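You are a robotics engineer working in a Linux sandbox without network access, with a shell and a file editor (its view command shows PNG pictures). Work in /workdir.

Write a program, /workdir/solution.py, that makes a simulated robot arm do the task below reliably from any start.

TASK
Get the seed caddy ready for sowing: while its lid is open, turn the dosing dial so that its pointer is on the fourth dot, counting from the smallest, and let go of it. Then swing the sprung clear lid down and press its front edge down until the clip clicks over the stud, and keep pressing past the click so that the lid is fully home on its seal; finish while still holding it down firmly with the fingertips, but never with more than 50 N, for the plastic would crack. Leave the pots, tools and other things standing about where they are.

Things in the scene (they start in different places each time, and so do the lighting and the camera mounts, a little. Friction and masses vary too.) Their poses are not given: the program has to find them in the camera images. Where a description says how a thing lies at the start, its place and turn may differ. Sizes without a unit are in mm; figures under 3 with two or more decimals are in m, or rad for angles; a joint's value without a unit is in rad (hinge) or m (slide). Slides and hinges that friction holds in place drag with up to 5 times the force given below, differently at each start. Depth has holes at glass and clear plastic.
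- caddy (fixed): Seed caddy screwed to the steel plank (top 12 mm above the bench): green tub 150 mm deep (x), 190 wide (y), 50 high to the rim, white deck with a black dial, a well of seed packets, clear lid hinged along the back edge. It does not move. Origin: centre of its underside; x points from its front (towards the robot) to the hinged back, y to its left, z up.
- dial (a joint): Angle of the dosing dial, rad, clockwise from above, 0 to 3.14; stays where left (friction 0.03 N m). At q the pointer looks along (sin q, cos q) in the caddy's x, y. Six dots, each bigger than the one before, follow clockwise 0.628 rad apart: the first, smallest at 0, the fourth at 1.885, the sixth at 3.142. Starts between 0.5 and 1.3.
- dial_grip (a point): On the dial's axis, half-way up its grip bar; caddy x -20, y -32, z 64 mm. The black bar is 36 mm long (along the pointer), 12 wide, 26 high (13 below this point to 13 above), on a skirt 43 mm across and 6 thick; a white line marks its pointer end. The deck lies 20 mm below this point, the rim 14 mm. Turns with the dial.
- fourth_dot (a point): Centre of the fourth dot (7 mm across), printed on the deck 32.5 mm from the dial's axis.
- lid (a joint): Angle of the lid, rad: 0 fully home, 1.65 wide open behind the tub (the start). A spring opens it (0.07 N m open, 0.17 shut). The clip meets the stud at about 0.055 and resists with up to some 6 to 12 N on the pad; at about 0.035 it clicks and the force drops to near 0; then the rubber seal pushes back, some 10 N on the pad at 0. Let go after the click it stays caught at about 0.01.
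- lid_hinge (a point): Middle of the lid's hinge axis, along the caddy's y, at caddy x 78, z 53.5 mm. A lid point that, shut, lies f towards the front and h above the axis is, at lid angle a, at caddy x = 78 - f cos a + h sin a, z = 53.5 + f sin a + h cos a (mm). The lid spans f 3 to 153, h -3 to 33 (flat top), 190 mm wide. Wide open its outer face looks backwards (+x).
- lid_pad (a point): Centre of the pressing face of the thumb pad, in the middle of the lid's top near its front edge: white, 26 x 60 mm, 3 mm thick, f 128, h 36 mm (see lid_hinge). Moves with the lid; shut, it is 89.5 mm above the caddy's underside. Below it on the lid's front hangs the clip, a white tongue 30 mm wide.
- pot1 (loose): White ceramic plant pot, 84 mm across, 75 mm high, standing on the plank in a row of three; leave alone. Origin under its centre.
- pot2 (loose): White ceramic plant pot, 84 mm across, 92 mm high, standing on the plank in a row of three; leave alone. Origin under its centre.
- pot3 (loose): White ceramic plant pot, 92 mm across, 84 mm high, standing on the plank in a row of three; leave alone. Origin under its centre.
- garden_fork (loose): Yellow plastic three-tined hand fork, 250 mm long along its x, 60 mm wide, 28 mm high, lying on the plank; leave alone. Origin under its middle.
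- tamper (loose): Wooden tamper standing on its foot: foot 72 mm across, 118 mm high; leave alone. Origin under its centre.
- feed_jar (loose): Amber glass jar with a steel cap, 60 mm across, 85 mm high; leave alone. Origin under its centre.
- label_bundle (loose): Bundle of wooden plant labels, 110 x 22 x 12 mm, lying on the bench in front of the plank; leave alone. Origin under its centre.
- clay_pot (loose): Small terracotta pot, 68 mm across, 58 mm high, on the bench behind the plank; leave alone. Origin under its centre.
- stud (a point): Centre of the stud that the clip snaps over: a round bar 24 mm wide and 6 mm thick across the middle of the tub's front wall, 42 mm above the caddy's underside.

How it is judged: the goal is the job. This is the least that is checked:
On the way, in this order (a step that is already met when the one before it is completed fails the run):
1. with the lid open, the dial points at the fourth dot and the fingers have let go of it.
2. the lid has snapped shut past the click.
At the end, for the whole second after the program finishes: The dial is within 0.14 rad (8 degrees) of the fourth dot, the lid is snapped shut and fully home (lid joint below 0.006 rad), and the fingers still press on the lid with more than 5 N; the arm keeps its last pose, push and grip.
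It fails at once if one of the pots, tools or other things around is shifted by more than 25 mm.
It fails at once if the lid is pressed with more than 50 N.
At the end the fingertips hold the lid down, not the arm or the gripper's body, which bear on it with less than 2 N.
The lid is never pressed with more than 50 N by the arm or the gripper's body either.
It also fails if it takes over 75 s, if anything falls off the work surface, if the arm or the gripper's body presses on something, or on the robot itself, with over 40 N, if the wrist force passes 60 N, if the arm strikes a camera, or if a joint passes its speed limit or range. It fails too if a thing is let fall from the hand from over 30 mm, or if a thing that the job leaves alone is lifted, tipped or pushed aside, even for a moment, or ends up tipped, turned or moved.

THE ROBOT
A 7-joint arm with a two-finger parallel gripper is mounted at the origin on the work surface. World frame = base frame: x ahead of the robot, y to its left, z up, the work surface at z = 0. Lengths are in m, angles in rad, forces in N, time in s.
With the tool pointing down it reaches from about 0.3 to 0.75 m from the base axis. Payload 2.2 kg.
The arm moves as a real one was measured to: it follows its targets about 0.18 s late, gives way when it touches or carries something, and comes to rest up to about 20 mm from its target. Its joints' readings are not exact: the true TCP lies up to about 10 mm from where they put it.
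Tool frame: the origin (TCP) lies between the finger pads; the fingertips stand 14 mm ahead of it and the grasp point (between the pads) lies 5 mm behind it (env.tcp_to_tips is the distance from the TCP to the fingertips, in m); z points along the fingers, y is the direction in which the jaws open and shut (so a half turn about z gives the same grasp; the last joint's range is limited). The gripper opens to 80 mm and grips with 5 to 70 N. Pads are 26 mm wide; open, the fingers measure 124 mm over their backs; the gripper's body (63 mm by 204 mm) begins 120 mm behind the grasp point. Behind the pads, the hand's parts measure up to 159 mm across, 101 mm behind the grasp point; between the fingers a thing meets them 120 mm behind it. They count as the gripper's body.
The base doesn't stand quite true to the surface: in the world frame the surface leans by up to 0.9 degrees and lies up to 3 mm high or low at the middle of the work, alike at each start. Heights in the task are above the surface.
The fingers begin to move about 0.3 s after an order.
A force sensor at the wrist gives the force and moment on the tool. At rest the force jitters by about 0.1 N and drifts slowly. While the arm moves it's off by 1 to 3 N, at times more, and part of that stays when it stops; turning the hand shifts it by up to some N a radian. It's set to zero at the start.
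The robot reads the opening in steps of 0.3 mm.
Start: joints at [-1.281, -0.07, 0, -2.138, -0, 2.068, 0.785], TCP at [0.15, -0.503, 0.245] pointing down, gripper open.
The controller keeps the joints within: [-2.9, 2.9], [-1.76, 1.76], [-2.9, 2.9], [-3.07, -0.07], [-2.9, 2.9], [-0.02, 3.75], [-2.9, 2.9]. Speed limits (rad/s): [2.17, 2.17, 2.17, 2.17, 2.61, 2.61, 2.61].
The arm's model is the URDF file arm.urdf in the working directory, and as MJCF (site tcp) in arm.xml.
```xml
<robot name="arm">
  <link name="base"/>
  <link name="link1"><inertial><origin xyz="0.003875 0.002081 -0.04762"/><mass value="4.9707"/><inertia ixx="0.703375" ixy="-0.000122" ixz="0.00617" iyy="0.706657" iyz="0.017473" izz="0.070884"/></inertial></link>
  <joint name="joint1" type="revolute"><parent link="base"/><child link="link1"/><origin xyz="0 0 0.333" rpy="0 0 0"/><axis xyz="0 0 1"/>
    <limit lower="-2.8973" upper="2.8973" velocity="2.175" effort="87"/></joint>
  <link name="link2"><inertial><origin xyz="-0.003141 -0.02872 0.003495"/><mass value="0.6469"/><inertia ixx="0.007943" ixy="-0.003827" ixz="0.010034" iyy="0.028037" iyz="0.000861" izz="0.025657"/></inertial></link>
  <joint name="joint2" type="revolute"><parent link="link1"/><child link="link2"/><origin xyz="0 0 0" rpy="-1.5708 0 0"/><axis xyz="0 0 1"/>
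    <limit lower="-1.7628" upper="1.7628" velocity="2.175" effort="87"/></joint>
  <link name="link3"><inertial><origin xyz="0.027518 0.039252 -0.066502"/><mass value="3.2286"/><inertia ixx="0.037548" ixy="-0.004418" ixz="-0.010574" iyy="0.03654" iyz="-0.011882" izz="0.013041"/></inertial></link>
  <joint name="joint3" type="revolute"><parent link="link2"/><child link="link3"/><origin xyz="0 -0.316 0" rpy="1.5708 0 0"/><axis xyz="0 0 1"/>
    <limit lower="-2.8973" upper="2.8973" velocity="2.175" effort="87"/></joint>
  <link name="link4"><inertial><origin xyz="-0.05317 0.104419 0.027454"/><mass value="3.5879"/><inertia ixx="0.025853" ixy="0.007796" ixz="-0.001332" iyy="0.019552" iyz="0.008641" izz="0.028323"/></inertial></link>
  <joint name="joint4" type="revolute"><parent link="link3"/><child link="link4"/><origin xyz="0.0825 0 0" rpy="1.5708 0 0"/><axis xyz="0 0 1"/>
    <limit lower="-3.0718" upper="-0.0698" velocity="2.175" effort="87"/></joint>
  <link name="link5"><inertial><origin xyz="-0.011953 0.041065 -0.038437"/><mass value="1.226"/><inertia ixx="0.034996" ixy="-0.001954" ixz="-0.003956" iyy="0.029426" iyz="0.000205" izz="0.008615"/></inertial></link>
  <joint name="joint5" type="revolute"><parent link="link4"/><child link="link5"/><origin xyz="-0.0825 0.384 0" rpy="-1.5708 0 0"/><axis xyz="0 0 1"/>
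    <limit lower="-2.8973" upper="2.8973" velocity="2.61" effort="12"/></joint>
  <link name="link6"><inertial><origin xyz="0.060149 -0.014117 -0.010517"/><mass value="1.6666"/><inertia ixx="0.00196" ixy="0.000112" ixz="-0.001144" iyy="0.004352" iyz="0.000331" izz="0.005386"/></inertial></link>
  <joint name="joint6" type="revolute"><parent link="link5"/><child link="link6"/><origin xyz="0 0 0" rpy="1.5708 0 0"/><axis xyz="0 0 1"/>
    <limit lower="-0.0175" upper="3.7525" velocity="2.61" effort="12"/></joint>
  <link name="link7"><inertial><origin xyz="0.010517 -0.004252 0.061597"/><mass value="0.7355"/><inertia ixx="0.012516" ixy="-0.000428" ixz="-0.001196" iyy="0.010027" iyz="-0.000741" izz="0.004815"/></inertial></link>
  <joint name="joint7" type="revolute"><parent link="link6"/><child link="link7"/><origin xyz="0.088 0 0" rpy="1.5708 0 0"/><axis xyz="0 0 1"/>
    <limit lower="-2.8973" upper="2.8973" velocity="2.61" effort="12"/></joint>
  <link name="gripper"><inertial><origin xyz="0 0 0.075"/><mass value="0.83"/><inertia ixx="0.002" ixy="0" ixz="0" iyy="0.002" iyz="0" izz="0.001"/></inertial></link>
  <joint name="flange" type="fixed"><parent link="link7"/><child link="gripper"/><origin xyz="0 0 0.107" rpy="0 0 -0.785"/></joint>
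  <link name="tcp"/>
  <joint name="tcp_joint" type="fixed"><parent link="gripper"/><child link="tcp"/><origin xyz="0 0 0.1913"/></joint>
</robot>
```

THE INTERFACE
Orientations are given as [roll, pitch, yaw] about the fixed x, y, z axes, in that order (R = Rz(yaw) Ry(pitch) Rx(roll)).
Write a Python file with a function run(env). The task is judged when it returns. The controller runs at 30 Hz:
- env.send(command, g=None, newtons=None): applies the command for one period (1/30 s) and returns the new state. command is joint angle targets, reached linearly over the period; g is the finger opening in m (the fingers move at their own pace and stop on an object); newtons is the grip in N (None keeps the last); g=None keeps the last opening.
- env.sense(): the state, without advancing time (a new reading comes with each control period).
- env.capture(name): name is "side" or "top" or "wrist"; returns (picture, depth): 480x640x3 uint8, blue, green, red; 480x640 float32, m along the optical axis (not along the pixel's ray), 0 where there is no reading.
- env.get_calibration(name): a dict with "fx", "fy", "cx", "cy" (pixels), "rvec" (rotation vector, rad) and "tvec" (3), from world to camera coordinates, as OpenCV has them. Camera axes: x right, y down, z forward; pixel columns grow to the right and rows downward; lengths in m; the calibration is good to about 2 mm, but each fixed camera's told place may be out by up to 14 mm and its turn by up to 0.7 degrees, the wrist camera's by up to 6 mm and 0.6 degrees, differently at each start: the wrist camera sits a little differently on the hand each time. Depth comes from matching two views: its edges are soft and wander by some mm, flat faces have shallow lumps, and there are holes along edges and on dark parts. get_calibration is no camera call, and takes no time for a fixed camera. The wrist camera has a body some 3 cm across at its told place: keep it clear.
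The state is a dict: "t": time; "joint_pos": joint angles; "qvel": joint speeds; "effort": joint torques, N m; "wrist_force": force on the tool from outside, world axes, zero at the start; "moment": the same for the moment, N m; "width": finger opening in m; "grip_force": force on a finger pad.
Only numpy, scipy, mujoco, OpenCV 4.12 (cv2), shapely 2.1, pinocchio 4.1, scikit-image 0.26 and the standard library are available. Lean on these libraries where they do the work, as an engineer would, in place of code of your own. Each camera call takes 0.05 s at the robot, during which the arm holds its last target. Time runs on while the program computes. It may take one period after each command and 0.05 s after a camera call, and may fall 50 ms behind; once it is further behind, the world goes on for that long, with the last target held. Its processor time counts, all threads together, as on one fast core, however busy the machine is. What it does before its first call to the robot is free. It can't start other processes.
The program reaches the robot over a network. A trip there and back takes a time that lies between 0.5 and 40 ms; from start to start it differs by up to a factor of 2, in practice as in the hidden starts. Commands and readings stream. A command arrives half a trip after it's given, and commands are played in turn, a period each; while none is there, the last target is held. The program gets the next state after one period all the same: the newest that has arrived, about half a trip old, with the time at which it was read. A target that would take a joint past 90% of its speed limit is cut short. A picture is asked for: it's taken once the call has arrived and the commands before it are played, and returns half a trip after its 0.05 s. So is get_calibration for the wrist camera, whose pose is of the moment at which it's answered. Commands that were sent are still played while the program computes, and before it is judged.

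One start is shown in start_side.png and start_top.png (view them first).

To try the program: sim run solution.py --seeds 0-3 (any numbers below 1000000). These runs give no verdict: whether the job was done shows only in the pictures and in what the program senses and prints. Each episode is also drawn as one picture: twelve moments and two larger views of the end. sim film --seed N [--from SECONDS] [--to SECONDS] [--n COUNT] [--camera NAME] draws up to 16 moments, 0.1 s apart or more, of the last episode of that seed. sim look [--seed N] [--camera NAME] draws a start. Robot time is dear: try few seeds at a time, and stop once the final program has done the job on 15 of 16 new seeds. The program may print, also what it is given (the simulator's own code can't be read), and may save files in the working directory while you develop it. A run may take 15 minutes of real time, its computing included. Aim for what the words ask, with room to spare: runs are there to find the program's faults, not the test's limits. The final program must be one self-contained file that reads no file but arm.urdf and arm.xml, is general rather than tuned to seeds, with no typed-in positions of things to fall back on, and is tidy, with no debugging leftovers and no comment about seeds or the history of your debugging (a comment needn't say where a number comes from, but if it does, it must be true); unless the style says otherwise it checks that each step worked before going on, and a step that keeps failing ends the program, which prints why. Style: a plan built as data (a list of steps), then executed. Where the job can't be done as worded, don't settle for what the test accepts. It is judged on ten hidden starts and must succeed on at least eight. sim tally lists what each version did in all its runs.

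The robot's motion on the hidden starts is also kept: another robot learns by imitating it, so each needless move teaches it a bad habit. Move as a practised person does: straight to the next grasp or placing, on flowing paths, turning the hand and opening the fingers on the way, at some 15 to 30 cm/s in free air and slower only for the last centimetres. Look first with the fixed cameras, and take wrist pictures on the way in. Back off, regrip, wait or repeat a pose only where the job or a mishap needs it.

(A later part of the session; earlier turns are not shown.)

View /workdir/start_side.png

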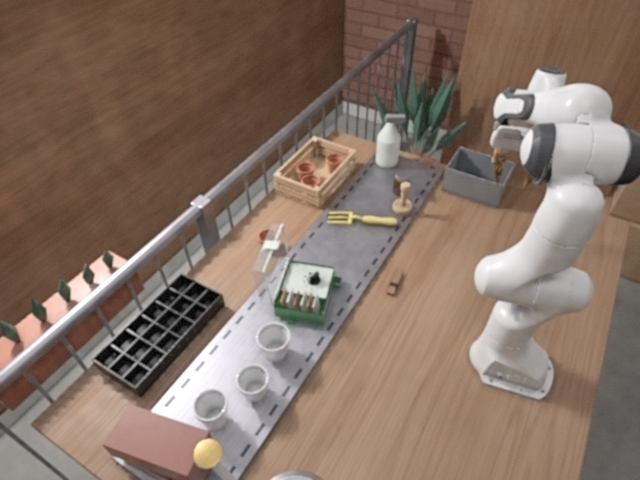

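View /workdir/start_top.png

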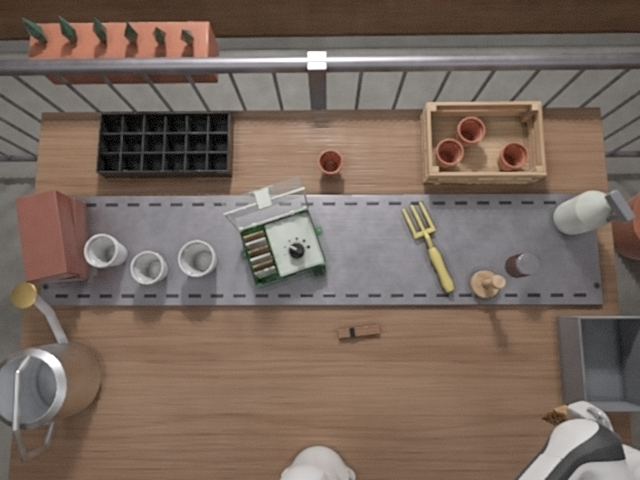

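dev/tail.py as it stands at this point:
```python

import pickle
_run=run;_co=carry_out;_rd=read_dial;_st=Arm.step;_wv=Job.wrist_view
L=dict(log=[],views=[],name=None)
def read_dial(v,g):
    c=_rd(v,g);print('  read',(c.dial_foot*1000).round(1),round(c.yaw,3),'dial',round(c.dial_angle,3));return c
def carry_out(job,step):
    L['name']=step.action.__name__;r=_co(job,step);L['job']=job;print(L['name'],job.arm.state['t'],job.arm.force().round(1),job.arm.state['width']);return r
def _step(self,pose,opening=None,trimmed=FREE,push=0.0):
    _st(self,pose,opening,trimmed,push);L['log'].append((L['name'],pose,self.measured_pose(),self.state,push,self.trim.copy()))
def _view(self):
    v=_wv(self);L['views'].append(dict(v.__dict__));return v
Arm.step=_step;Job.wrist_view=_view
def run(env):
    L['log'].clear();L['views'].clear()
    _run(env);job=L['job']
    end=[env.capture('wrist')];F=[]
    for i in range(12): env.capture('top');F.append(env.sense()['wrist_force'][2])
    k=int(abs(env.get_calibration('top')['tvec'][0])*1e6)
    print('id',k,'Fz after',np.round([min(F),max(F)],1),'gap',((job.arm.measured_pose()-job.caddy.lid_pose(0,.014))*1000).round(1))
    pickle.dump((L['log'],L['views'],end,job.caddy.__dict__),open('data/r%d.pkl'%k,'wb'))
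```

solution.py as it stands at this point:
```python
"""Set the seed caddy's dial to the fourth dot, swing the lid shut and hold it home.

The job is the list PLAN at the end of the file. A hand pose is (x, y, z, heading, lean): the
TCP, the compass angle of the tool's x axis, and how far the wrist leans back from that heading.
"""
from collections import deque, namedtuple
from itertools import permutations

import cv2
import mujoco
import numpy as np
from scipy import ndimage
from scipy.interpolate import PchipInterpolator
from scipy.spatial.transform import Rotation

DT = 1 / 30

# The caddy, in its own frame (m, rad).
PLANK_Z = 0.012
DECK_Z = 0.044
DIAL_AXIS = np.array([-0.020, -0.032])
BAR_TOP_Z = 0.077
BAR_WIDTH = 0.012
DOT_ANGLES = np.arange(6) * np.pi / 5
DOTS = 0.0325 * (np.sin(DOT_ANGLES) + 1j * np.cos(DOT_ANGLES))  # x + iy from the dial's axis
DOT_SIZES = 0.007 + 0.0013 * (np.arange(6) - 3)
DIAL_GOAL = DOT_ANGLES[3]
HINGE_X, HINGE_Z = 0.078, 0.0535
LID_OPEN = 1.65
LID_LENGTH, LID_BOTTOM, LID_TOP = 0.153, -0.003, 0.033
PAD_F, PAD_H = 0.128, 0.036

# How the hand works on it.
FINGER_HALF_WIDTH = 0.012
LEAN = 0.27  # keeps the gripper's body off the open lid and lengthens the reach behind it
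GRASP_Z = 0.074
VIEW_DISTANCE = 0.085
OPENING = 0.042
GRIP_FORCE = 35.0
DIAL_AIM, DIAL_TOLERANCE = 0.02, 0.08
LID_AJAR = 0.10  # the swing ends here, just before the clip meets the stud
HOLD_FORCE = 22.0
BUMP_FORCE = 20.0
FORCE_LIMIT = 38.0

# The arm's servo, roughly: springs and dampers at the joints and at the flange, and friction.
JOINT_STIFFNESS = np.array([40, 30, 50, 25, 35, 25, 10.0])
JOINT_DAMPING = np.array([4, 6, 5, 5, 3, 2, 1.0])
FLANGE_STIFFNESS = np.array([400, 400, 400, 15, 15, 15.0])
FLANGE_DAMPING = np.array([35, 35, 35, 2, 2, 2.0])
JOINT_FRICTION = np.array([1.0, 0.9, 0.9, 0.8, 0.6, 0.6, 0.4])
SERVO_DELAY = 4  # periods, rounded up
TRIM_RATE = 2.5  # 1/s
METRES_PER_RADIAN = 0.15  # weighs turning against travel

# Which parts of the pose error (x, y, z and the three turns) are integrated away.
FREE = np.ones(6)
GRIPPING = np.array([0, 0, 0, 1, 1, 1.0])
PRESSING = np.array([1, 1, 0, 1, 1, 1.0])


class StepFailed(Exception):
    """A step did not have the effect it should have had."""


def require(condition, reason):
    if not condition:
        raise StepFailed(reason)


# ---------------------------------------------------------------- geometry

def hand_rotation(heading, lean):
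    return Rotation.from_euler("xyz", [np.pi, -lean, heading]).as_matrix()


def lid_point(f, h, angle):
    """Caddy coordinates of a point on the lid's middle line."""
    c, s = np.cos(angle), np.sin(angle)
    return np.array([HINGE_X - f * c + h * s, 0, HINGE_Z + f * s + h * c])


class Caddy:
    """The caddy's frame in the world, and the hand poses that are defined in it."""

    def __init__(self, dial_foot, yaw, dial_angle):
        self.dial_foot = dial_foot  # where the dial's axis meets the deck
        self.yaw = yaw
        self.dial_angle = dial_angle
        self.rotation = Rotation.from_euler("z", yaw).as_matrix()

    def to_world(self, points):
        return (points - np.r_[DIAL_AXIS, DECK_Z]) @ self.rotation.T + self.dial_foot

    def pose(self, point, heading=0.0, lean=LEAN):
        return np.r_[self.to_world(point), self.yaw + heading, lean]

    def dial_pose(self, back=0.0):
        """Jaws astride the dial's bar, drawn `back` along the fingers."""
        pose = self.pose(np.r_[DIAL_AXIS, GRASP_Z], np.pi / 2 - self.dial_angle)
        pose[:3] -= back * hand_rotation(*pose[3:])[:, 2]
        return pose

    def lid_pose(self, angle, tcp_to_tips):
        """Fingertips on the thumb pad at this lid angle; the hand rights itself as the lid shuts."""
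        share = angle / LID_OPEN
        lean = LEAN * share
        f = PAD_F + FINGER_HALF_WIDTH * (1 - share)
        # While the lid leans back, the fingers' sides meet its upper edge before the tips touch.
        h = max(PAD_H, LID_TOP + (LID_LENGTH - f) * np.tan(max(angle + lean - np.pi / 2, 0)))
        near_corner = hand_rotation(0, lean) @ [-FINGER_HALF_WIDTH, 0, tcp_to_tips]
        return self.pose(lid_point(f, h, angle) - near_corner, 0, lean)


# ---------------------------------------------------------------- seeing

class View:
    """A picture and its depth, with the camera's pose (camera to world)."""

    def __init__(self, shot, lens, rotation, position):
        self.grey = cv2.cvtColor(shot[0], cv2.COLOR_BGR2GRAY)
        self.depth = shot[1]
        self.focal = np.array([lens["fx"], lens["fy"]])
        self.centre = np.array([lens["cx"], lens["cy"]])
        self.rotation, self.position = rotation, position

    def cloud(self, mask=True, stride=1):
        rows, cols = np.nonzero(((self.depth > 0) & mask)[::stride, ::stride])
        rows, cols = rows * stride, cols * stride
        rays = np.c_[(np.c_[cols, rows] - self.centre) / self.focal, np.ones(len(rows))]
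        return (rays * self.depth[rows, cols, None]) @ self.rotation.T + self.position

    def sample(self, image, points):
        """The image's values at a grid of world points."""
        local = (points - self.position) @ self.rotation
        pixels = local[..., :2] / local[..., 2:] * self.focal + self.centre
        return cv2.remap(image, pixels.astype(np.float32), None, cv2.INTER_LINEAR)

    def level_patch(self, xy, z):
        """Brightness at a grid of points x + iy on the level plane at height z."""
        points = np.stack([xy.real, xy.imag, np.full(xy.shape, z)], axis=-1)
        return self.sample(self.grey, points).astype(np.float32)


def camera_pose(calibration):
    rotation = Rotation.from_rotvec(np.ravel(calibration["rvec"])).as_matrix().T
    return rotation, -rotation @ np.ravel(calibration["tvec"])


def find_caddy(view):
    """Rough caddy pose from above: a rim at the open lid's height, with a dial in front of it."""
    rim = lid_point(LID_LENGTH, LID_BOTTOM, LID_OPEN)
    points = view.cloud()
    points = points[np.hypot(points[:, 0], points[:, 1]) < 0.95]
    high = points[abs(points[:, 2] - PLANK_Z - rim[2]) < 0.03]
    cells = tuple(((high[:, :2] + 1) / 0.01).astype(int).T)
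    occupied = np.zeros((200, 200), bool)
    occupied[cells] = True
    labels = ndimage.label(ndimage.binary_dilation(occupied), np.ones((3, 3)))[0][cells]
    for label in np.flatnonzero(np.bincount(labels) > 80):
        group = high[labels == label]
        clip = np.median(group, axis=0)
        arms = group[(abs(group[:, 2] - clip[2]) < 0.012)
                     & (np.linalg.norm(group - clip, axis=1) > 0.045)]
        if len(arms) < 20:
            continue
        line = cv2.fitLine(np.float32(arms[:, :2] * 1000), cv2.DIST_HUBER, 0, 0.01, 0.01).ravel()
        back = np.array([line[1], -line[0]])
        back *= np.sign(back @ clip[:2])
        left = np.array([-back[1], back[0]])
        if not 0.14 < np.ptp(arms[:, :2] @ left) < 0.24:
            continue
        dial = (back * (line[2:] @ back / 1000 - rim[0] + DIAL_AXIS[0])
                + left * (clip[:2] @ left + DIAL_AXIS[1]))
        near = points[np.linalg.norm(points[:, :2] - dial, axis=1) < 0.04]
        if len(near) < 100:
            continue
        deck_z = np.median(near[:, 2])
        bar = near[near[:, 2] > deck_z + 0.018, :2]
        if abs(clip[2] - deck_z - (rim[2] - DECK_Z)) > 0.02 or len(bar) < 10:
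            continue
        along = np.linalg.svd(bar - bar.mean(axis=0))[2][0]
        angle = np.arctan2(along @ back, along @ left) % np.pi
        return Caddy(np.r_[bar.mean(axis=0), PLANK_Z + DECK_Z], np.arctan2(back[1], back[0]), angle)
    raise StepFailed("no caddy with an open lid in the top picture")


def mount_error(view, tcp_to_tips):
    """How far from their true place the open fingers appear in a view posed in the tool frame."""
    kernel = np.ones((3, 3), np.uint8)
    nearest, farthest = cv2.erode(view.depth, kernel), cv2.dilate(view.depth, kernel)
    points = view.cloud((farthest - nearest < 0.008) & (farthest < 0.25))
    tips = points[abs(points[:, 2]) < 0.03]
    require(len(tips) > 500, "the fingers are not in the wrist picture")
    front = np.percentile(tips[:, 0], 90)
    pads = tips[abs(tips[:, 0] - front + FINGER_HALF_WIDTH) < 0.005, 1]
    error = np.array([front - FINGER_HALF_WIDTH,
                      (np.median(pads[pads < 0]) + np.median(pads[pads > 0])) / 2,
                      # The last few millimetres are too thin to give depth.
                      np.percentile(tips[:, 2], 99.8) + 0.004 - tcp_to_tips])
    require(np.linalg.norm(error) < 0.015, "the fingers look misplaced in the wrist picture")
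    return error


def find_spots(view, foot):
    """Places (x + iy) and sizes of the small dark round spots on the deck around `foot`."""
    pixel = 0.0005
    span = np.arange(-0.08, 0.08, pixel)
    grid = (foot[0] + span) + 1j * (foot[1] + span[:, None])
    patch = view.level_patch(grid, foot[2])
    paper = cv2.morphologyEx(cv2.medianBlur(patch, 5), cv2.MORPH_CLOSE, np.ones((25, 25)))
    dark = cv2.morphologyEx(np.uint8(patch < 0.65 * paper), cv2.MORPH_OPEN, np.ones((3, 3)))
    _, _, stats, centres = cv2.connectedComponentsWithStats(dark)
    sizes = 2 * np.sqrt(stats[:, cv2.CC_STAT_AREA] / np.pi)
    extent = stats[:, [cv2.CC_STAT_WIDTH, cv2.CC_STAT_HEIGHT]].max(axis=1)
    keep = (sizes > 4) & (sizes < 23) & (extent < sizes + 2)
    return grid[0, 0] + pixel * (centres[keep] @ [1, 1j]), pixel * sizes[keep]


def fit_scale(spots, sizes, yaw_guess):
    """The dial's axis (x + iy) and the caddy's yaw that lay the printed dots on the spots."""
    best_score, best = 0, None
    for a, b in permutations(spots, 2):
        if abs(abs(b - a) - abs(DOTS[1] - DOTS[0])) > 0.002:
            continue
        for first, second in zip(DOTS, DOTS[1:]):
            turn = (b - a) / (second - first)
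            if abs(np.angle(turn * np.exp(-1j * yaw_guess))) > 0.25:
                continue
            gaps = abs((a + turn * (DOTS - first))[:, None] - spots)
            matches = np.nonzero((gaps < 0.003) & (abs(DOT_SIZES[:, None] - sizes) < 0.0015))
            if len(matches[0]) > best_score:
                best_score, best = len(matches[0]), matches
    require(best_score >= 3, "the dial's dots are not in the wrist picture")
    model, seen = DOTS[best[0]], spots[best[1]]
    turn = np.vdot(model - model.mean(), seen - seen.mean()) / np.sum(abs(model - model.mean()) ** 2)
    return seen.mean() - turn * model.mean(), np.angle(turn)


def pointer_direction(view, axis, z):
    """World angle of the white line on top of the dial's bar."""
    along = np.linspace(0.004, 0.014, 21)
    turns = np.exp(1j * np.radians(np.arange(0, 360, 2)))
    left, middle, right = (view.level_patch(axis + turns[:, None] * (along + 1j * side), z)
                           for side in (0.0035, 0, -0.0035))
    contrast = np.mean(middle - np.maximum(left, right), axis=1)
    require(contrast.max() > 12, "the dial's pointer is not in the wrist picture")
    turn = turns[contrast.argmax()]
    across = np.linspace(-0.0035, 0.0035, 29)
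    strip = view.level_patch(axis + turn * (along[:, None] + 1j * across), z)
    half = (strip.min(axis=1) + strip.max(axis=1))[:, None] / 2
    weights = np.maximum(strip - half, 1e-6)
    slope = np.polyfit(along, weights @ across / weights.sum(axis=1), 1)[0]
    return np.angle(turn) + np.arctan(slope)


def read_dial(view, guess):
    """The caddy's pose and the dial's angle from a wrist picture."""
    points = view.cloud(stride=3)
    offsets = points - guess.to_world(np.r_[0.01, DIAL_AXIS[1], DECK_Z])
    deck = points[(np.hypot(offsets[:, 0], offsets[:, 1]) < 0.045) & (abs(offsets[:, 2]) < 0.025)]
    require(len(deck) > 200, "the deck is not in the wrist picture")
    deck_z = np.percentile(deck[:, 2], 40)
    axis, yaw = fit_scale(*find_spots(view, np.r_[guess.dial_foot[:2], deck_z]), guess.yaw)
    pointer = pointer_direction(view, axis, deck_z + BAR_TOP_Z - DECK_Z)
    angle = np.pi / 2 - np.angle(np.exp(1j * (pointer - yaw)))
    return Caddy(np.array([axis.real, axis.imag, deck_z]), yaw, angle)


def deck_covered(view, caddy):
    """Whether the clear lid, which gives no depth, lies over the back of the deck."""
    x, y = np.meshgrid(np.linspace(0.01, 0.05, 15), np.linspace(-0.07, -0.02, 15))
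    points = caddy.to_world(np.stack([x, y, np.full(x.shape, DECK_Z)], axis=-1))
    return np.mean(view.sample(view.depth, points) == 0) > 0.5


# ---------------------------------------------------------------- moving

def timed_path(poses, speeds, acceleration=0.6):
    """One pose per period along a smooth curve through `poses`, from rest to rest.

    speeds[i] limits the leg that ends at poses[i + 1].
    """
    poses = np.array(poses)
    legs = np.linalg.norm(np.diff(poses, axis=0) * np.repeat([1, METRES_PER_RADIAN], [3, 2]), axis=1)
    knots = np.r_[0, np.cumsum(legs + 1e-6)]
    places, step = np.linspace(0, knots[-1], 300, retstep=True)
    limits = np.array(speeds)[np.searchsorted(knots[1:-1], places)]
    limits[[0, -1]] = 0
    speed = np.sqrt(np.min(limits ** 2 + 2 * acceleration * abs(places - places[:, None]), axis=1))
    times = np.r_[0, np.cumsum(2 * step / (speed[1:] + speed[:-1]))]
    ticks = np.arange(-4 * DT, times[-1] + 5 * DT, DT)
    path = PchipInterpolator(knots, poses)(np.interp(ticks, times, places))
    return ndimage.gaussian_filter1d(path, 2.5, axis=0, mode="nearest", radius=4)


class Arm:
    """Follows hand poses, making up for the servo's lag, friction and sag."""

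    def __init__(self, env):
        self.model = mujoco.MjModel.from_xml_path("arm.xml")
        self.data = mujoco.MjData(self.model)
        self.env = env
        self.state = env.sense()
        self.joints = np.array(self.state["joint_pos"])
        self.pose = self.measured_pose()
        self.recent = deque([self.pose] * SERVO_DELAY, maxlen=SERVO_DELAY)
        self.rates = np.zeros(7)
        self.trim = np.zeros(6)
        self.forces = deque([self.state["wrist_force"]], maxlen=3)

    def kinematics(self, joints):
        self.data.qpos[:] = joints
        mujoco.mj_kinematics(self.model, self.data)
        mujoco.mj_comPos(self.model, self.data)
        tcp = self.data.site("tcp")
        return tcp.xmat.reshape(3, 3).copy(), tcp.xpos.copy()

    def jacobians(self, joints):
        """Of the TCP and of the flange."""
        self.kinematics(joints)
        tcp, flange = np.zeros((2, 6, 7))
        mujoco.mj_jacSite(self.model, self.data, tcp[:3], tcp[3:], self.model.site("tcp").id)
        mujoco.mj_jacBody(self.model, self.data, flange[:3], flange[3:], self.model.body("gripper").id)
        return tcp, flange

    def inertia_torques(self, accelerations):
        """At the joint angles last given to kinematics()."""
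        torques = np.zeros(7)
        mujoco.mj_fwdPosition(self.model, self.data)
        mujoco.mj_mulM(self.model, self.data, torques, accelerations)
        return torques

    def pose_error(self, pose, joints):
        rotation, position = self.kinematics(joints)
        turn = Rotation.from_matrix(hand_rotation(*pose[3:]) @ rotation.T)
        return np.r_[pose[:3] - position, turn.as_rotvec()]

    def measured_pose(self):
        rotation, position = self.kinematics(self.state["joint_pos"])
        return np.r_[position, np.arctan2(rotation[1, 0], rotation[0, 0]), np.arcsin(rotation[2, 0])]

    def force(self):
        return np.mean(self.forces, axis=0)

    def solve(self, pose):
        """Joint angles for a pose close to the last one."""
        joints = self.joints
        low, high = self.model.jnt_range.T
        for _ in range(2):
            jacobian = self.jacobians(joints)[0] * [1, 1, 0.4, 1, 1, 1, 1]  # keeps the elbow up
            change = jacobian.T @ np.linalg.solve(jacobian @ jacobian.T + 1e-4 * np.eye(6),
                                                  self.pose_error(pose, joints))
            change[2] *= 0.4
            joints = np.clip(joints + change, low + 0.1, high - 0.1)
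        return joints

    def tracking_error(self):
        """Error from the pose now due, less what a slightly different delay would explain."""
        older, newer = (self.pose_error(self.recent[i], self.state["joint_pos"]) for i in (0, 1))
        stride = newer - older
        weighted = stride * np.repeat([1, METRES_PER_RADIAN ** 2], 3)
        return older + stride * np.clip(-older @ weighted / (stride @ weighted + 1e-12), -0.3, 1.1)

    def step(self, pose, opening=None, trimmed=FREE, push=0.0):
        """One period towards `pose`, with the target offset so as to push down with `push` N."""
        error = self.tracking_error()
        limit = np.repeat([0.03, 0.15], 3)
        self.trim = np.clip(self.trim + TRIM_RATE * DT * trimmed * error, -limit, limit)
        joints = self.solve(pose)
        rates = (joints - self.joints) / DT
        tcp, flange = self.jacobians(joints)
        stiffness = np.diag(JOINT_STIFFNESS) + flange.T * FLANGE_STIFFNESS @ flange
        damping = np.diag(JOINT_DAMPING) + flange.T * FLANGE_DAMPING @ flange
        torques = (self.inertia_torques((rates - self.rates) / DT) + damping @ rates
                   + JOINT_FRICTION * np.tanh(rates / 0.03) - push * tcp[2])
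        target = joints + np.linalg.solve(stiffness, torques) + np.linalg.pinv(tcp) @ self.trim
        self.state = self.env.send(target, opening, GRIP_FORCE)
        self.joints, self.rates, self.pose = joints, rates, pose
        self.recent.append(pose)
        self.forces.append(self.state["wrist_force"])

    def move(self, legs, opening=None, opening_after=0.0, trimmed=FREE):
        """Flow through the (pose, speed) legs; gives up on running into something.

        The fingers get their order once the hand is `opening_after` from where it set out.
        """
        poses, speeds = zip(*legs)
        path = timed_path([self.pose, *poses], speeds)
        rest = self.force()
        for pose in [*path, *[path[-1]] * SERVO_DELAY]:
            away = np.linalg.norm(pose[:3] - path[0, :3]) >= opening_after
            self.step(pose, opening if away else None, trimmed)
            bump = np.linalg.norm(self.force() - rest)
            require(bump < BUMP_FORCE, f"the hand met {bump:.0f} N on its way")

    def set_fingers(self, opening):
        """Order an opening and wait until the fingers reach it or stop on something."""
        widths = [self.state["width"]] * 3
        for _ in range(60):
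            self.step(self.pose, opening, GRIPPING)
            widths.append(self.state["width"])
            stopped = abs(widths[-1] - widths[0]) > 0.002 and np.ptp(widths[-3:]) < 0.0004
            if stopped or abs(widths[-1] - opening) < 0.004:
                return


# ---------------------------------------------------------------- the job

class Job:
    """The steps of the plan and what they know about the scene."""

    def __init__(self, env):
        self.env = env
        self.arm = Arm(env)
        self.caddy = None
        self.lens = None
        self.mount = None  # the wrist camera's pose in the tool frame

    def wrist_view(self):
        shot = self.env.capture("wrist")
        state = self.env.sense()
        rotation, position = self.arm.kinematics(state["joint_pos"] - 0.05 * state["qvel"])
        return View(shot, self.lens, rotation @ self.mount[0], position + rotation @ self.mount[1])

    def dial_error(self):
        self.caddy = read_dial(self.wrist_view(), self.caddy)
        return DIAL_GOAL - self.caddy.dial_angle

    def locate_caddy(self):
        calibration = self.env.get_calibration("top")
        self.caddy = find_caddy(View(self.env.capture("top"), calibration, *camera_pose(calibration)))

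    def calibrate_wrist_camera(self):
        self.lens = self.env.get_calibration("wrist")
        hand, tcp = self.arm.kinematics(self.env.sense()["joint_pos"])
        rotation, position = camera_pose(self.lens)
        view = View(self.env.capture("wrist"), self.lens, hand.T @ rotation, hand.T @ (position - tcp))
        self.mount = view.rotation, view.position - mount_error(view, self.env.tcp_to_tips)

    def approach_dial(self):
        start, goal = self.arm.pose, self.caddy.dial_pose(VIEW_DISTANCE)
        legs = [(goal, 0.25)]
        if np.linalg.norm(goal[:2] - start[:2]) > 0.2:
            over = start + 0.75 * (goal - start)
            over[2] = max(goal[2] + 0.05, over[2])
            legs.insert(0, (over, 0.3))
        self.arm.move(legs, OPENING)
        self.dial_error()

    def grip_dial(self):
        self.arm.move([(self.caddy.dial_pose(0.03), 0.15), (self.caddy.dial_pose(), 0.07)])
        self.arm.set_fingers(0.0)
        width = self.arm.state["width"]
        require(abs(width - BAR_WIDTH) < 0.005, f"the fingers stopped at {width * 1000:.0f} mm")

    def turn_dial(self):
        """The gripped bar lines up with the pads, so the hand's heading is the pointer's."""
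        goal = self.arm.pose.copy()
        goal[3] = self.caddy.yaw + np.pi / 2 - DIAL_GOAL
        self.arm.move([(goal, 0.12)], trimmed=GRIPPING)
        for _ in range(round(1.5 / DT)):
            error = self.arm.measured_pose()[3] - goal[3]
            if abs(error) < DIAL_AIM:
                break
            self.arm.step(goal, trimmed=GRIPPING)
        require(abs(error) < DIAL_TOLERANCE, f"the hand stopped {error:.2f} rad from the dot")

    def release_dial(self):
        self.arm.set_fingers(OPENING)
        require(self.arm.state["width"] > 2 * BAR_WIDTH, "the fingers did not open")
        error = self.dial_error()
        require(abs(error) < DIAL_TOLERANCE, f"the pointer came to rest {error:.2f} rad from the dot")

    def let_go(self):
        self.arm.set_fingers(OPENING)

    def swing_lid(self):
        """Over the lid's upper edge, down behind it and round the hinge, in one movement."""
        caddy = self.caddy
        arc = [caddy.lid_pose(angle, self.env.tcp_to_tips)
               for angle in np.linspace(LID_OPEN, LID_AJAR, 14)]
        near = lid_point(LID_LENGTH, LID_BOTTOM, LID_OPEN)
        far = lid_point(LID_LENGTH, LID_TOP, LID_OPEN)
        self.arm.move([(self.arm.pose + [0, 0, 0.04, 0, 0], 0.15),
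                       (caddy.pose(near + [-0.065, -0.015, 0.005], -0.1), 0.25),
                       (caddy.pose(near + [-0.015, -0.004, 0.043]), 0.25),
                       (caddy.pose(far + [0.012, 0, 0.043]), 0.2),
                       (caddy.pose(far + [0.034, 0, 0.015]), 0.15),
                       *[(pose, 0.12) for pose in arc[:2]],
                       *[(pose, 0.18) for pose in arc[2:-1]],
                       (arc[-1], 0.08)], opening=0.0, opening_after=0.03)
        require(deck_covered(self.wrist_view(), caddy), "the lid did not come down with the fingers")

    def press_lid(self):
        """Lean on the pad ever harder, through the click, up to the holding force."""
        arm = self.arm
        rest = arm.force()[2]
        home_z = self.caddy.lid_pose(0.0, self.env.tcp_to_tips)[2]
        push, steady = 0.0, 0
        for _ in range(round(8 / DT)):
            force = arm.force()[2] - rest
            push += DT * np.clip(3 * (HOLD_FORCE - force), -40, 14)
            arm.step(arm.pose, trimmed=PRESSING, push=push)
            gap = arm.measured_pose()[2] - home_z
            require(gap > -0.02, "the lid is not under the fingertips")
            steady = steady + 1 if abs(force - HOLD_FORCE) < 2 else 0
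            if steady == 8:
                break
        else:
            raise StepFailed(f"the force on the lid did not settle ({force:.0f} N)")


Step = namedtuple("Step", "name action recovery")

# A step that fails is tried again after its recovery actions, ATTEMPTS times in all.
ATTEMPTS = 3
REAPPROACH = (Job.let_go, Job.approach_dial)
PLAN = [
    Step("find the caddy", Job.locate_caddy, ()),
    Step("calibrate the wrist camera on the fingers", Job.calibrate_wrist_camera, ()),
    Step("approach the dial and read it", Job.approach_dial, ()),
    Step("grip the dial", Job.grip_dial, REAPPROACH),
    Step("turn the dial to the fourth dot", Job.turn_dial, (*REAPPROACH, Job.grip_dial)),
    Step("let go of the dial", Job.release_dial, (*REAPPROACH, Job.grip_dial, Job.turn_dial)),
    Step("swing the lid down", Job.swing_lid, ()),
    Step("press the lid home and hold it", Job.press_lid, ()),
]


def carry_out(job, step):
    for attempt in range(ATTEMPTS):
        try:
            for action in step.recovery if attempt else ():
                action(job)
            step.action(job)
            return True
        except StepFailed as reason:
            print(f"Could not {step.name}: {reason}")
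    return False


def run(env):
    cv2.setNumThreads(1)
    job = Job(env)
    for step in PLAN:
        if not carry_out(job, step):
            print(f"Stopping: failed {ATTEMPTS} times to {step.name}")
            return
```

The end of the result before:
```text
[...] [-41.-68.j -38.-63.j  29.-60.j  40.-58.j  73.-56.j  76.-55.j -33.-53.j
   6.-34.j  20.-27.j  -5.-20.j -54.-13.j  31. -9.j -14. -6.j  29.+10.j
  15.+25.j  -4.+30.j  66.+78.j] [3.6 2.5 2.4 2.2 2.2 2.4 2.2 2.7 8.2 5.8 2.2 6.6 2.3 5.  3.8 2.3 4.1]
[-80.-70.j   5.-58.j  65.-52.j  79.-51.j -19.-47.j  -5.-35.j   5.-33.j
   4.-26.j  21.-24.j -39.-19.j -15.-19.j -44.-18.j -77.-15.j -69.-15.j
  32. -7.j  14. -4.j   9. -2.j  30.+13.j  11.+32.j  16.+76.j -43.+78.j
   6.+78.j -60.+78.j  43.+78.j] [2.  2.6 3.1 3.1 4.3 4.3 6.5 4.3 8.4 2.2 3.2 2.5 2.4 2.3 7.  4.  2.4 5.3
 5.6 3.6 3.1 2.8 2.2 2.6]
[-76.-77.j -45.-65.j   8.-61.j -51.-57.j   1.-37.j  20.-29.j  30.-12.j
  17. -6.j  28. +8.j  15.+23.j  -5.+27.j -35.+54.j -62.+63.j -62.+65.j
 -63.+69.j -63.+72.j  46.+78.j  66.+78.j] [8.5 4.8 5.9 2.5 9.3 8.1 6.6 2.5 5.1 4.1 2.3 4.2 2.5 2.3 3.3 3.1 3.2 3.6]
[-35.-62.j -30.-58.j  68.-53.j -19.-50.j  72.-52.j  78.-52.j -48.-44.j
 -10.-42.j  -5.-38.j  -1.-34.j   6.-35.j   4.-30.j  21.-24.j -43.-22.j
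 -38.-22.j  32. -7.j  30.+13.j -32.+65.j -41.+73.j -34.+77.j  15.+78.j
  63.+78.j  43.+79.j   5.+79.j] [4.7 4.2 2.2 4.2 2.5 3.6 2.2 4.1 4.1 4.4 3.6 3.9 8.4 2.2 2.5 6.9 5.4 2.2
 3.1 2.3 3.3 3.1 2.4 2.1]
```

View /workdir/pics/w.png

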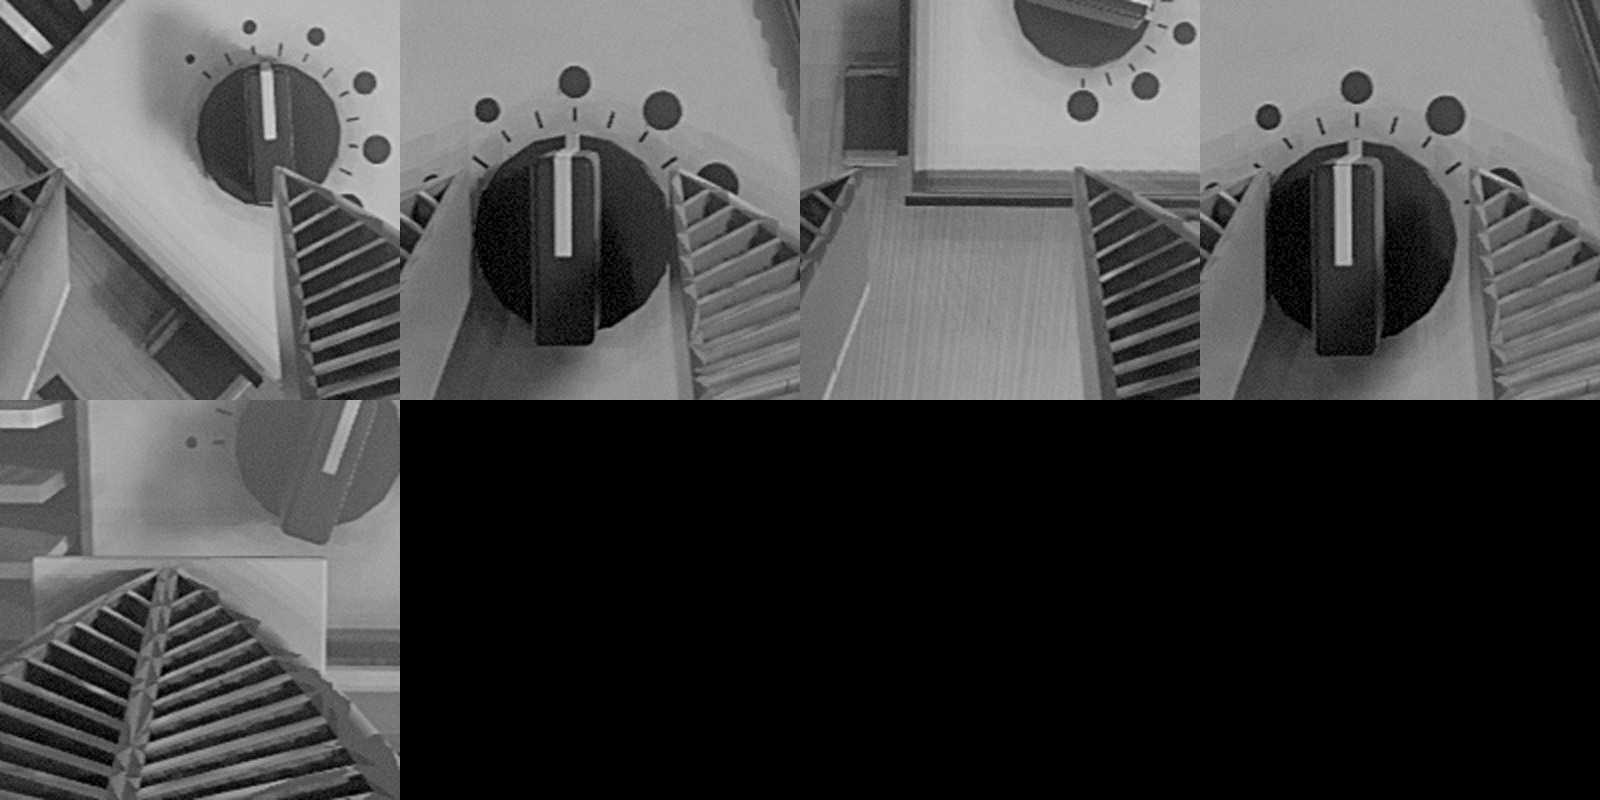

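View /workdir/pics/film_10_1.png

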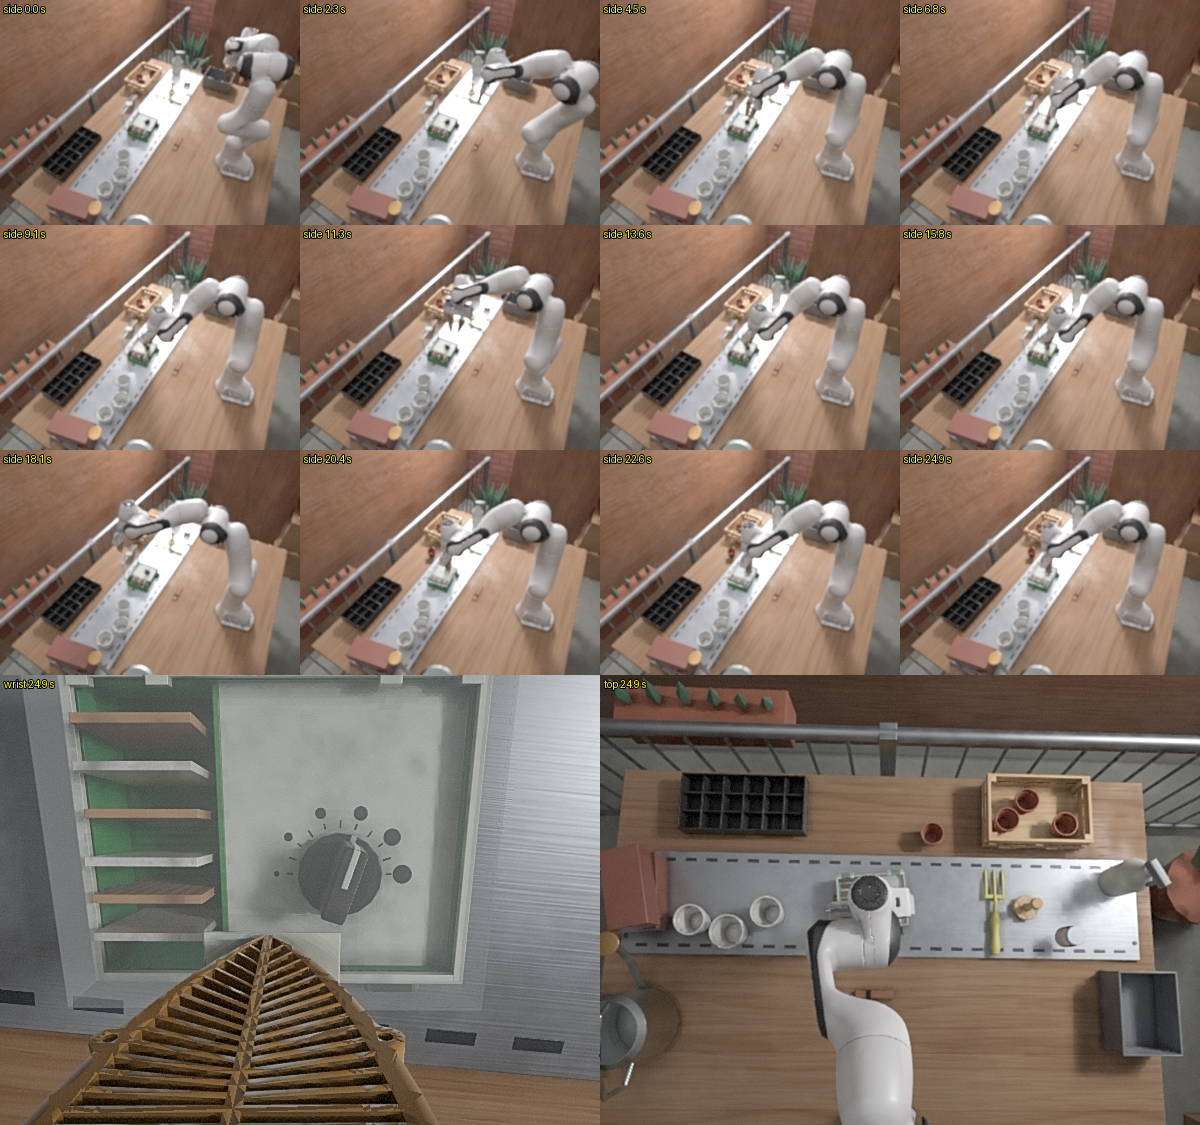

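```bash
cd /workdir; python3 - <<'E'
s=open('solution.py').read()
def rep(a,b):
    global s
    assert s.count(a)==1,a
    s=s.replace(a,b)
def block(a,b,new):
    global s
    s=s[:s.index(a)]+new+s[s.index(b):]
rep("0.0013 *","0.0014 *")
rep("FORCE_LIMIT = 38.0\n","")
rep("HOLD_FORCE = 22.0\n","TOUCH_FORCE = 2.5\nHOLD_FORCE = 22.0\nCLICK_TRAVEL = 0.0045  # a pad that sinks this far after the clip first resists is past the click\n")
rep("PRESSING = np.array([1, 1, 0, 1, 1, 1.0])","SINKING = np.array([1, 1, 0, 1, 1, 1.0])\nPRESSING = np.zeros(6)")
rep('''    def level_patch(self, xy, z):
        """Brightness at a grid of points x + iy on the level plane at height z."""
        points = np.stack([xy.real, xy.imag, np.full(xy.shape, z)], axis=-1)
        return self.sample(self.grey, points).astype(np.float32)
''','''    def level_patch(self, xy, z):
        """Brightness at a grid of points x + iy on the level plane at height z."""
        return self.sample(self.grey, level_points(xy, z)).astype(np.float32)

    def sees_plane(self, xy, z):
        """Where, on such a grid, the depth agrees with the plane."""
        points = level_points(xy, z)
        expected = (points - self.position) @ self.rotation[:, 2]
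        return abs(self.sample(self.depth, points) - expected) < 0.006
''')
rep('''def lid_point(''','''def level_points(xy, z):
    return np.stack([xy.real, xy.imag, np.full(xy.shape, z)], axis=-1)


def lid_point(''')
rep("np.stack([x, y, np.full(x.shape, DECK_Z)], axis=-1)","level_points(x + 1j * y, DECK_Z)")
rep('''    keep = (sizes > 4) & (sizes < 23) & (extent < sizes + 2)
''','''    deck_share = cv2.blur(np.float32(view.sees_plane(grid, foot[2])), (25, 25))
    cols, rows = centres.astype(int).T
    keep = (sizes > 4) & (sizes < 23) & (extent < sizes + 2) & (deck_share[rows, cols] > 0.35)
''')
block("    def set_fingers","\n# ---------------------------------------------------------------- the job",'''    def set_fingers(self, opening):
        """Order an opening and wait until the fingers are nearly there or hold something."""
        for _ in range(round(2 / DT)):
            self.step(self.pose, opening, GRIPPING)
            remaining = self.state["width"] - opening
            holding = remaining > 0 and self.state["grip_force"] > GRIP_FORCE / 2
            if abs(remaining) < 0.008 or (holding and np.ptp(self.widths) < 0.0005):
                return

''')
rep('''maxlen=3)
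''','''maxlen=3)
        self.widths = deque(maxlen=2)
''')
rep('''        self.forces.append(self.state["wrist_force"])
''','''        self.forces.append(self.state["wrist_force"])
        self.widths.append(self.state["width"])
''')
rep('''in the tool frame

    def wrist''','''in the tool frame
        self.hold_force = HOLD_FORCE
        self.push = 0.0
        self.rest_force = 0.0  # upward force reading with the lid ajar
        self.touch_z = None  # the TCP's height when the clip first resisted

    def wrist''')
block("    def approach_dial","    def turn_dial",'''    def approach_dial(self):
        start, goal = self.arm.pose, self.caddy.dial_pose(VIEW_DISTANCE)
        if np.linalg.norm(goal[:2] - start[:2]) > 0.2:
            over = start + 0.75 * (goal - start)
            over[2] = max(goal[2] + 0.05, over[2])
            legs = [(over, 0.3), (goal, 0.25)]
        else:
            legs = [(np.r_[start[:2], goal[2], start[3:]], 0.15), (goal, 0.1)]
        self.arm.move(legs, OPENING)
        self.dial_error()

    def grip_dial(self):
        grasp = self.caddy.dial_pose()
        # The fingers are slow to start, so they get their order just before the hand arrives.
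        almost_there = np.linalg.norm(grasp[:3] - self.arm.pose[:3]) - 0.004
        self.arm.move([(self.caddy.dial_pose(0.03), 0.15), (grasp, 0.07)], 0.0, almost_there)
        self.arm.set_fingers(0.0)
        width = self.arm.state["width"]
        require(abs(width - BAR_WIDTH) < 0.005, f"the fingers stopped at {width * 1000:.0f} mm")

''')
block("    def release_dial","    def swing_lid",'''    def let_go(self):
        self.arm.set_fingers(OPENING)
        require(self.arm.state["width"] > 2 * BAR_WIDTH, "the fingers did not open")

    def check_dial(self):
        error = self.dial_error()
        require(abs(error) < DIAL_TOLERANCE, f"the pointer came to rest {error:.2f} rad from the dot")

    def correct_dial(self):
        if abs(DIAL_GOAL - self.caddy.dial_angle) > DIAL_TOLERANCE / 2:
            self.grip_dial()
            self.turn_dial()
            self.let_go()

    def rise_above_lid(self):
        pose = self.arm.pose.copy()
        pose[2] = self.caddy.to_world(lid_point(LID_LENGTH, 0, LID_OPEN))[2] + 0.045
        self.arm.move([(pose, 0.15)])

''')
block("    def press_lid","def carry_out",'''    def press_lid(self):
        """Lean on the pad ever harder, through the click, up to the holding force."""
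        arm = self.arm
        home_z = self.caddy.lid_pose(0.0, self.env.tcp_to_tips)[2]
        steady = 0.0
        for _ in range(round(6 / DT)):
            force, z = arm.force()[2] - self.rest_force, arm.measured_pose()[2]
            require(z > home_z - 0.015, "the lid is not under the fingertips")
            if self.touch_z is None and force > TOUCH_FORCE:
                self.touch_z = z
            steady = steady + DT if abs(force - self.hold_force) < 2 else 0.0
            if steady > 0.2:
                require(self.touch_z - z > CLICK_TRAVEL, "the clip has not gone over the stud")
                return
            self.push = min(self.push + DT * np.clip(3 * (self.hold_force - force), -40, 14), 42)
            arm.step(arm.pose, trimmed=SINKING if self.touch_z is None else PRESSING, push=self.push)
        raise StepFailed(f"the force on the lid did not settle ({force:.0f} N)")

    def raise_hold_force(self):
        self.hold_force += 4


Step = namedtuple("Step", "name action recovery")

# A step that fails is tried again after its recovery actions, ATTEMPTS times in all.
ATTEMPTS = 3
LOOK_AGAIN = (Job.let_go, Job.approach_dial)
PLAN = [
    Step("find the caddy", Job.locate_caddy, ()),
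    Step("calibrate the wrist camera on the fingers", Job.calibrate_wrist_camera, ()),
    Step("approach the dial and read it", Job.approach_dial, ()),
    Step("grip the dial", Job.grip_dial, LOOK_AGAIN),
    Step("turn the dial to the fourth dot", Job.turn_dial, (*LOOK_AGAIN, Job.grip_dial)),
    Step("let go of the dial", Job.let_go, ()),
    Step("confirm the dial's setting", Job.check_dial, (*LOOK_AGAIN, Job.correct_dial)),
    Step("swing the lid down", Job.swing_lid, (Job.rise_above_lid,)),
    Step("press the lid home and hold it", Job.press_lid, (Job.raise_hold_force,)),
]


''')
rep('''with the fingers")
''','''with the fingers")
        self.rest_force = self.arm.force()[2]
''')
open('solution.py','w').write(s)
t=open('dev/tail.py').read()
t=t.replace("    pickle.dump","""    P=[l for l in L['log'] if l[0]=='press_lid']
    if P:
        f=np.array([l[3]['wrist_force'][2] for l in P])-job.rest_force;z=np.array([l[2][2] for l in P]);pre=f[z>z[-1]+.002];d=np.maximum.accumulate(pre)-pre
        print('clip %.1f drop %.1f travel %.1f rest %.1f'%(pre.max(),d.max(),(job.touch_z-z[-1])*1000,job.rest_force))
    print('peakF',{n:round(float(np.linalg.norm(np.array(F:=[l[3]['wrist_force'] for l in L['log'] if l[0]==n])-F[0],axis=1).max()),1) for n in dict.fromkeys(l[0] for l in L['log'])})
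    pickle.dump""").replace(";print(L['name'],job.arm.state['t'],job.arm.force().round(1),job.arm.state['width'])","").replace("import pickle","import pickle;np.set_printoptions(suppress=True)")
open('dev/tail.py','w').write(t)
E
python3 - <<'E'
import solution as S,pickle,numpy as np
log,views,end,c=pickle.load(open('data/r35133.pkl','rb'))
g=S.Caddy(c['dial_foot'],c['yaw'],0)
for d in views[:4]:
    v=S.View.__new__(S.View);v.__dict__=d
    sp,sz=S.find_spots(v,c['dial_foot']);r=S.read_dial(v,g);print(np.round(sz*1000,1),r.dial_foot,r.dial_angle,S.deck_covered(v,g))
E
cat solution.py dev/tail.py > dev/t.py; sim run dev/t.py --seeds 0,2,3,5 || sim run dev/t.py --seeds 2-5
```

```text
[2.4 2.2 2.2 2.4 2.7 8.2 2.2 6.6 2.3 5.  3.8 2.3] [ 5.72387654e-01 -1.18592940e-04  5.93824105e-02] 0.752794021337646 False
[2.6 3.1 3.1 6.5 8.4 7.  5.3] [0.5733333  0.00260013 0.05990513] 1.875851618037418 False
[4.8 2.5 9.3 8.1 6.6 2.5 5.1 4.1 2.3 4.2 2.5 2.3 3.3 3.1] [ 0.57186162 -0.00254296  0.05801432] 1.8279274602641093 False
[2.2 2.5 3.6 3.6 8.4 6.9 5.4 3.1] [0.57330611 0.00233859 0.0598078 ] 1.8825707876158955 False
seed 0: ran (8.37 s)
  peaks (forces smoothed over 0.04 s; joint_speed as a share of its limit): {'wrist_N': 33.01, 'joint_speed': 0.58}
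  printed:
    Could not approach the dial and read it: the hand met 25 N on its way
    Could not approach the dial and read it: the deck is not in the wrist picture
    Could not approach the dial and read it: the deck is not in the wrist picture
    Stopping: failed 3 times to approach the dial and read it
    id 28263 Fz after [15.4 15.9] gap [   10.7    11.8    54.2 -1516.2   284.9]
    peakF {'approach_dial': 39.3}
seed 2: ran (8.33 s)
  peaks (forces smoothed over 0.04 s; joint_speed as a share of its limit): {'wrist_N': 34.26, 'joint_speed': 0.57}
  printed:
    Could not approach the dial and read it: the hand met 25 N on its way
    Could not approach the dial and read it: the deck is not in the wrist picture
    Could not approach the dial and read it: the deck is not in the wrist picture
    Stopping: failed 3 times to approach the dial and read it
    id 5263 Fz after [17.6 18.1] gap [   11.      9.2    54.6 -1417.6   283.9]
    peakF {'approach_dial': 42.2}
seed 3: ran (17.32 s, 0.05 s of it while the program computed)
  peaks (forces smoothed over 0.04 s; joint_speed as a share of its limit): {'wrist_N': 22.84, 'joint_speed': 0.62}
  printed:
      read [ 499.4 -100.2   58. ] 0.057 dial 0.576
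      read [501.9 -96.6  59.1] 0.047 dial 1.877
    id 42882 Fz after [22.3 22.7] gap [-2.2  1.4 -1.7  2.6 -7.8]
    clip 9.8 drop 5.8 travel 7.6 rest 0.4
    peakF {'approach_dial': 3.1, 'grip_dial': 2.3, 'turn_dial': 3.8, 'let_go': 3.3, 'swing_lid': 2.9, 'press_lid': 21.8}
seed 5: ran (17.73 s)
  peaks (forces smoothed over 0.04 s; joint_speed as a share of its limit): {'wrist_N': 22.5, 'joint_speed': 0.6}
  printed:
      read [521.4 141.2  57.8] 0.075 dial 0.539
      read [521.5 143.6  58.1] 0.078 dial 1.883
    id 28098 Fz after [22.5 22.8] gap [-1.8 -1.7 -1.7  3.5 -8. ]
    clip 8.7 drop 7.0 travel 7.9 rest 0.7
    peakF {'approach_dial': 4.8, 'grip_dial': 3.7, 'turn_dial': 10.7, 'let_go': 2.9, 'swing_lid': 2.9, 'press_lid': 21.4}
seed 0 drawn, picture: /workdir/pics/film_14_0.png
seed 2 drawn, picture: /workdir/pics/film_14_2.png
seed 3 drawn, picture: /workdir/pics/film_14_3.png
seed 5 drawn, picture: /workdir/pics/film_14_5.png
4 run
```

View /workdir/pics/film_14_0.png

```bash
cd /workdir; cat > dev/ft.py <<'E'
import sys;sys.path.insert(0,'.')
import solution as S,pickle,numpy as np,glob
for f in sorted(glob.glob('data/g*.pkl')):
    d=pickle.load(open(f,'rb'));sh,c=d['top'];r=S.find_caddy(S.View(sh,c,*S.camera_pose(c)));print(f,r.dial_foot.round(3),round(r.yaw,3),round(r.dial_angle,2))
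E
python3 dev/ft.py
```

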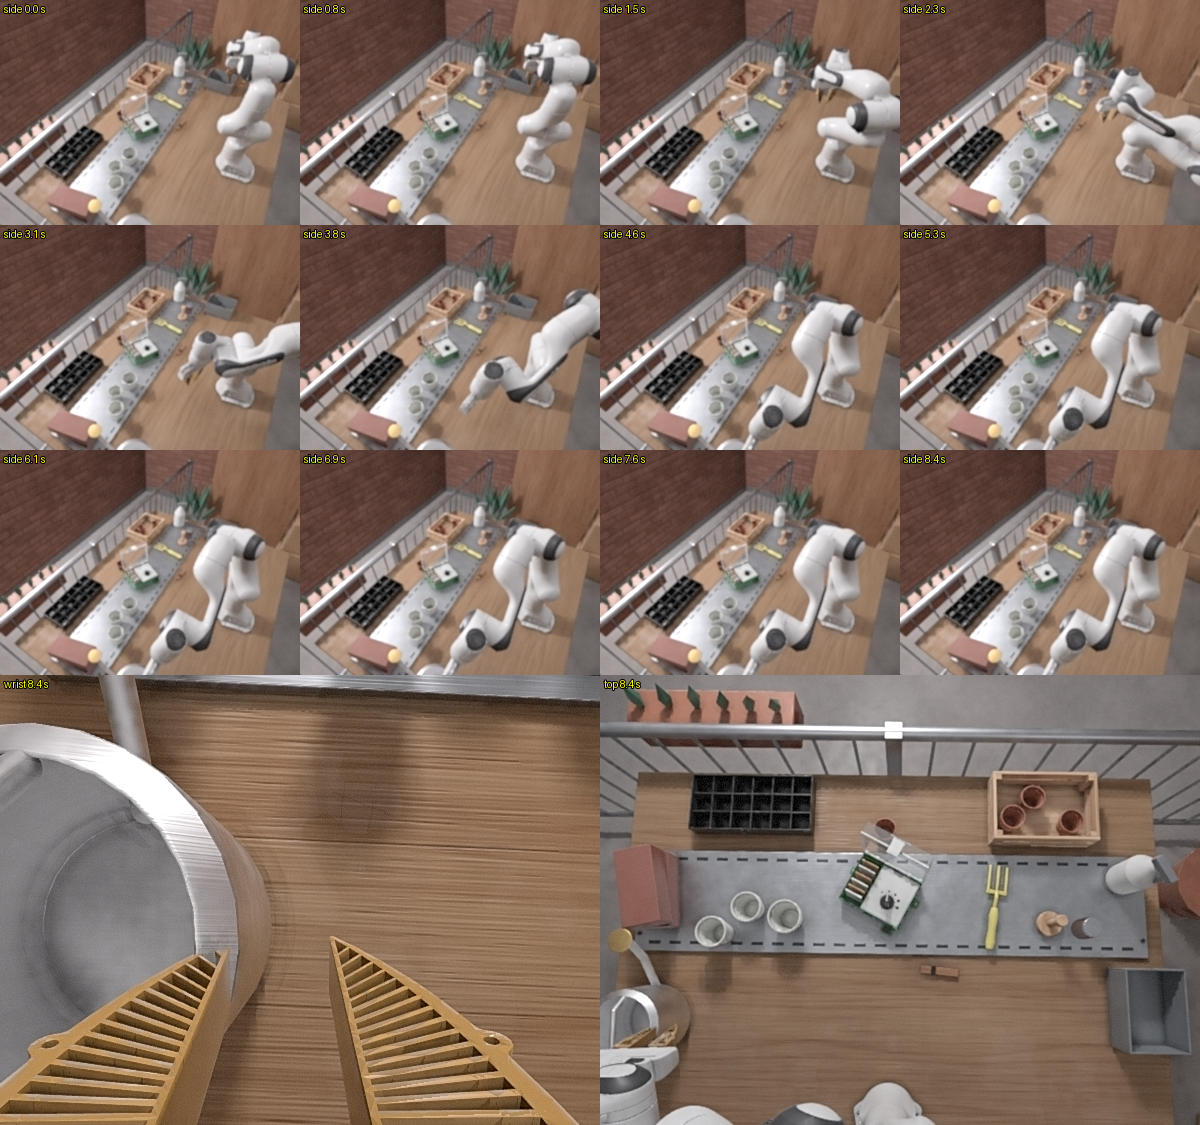

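```text
data/g0_35133.pkl [0.558 0.018 0.056] 0.089 0.79
data/g1_5263.pkl [0.258 0.58  0.056] 1.568 2.99
data/g2_42882.pkl [ 0.495 -0.102  0.056] 0.056 0.64
data/g3_28263.pkl [0.254 0.576 0.056] 1.567 3.09
data/g4_28098.pkl [0.519 0.143 0.056] 0.077 0.66
data/g5_12484.pkl [0.538 0.063 0.056] -0.352 0.9
```

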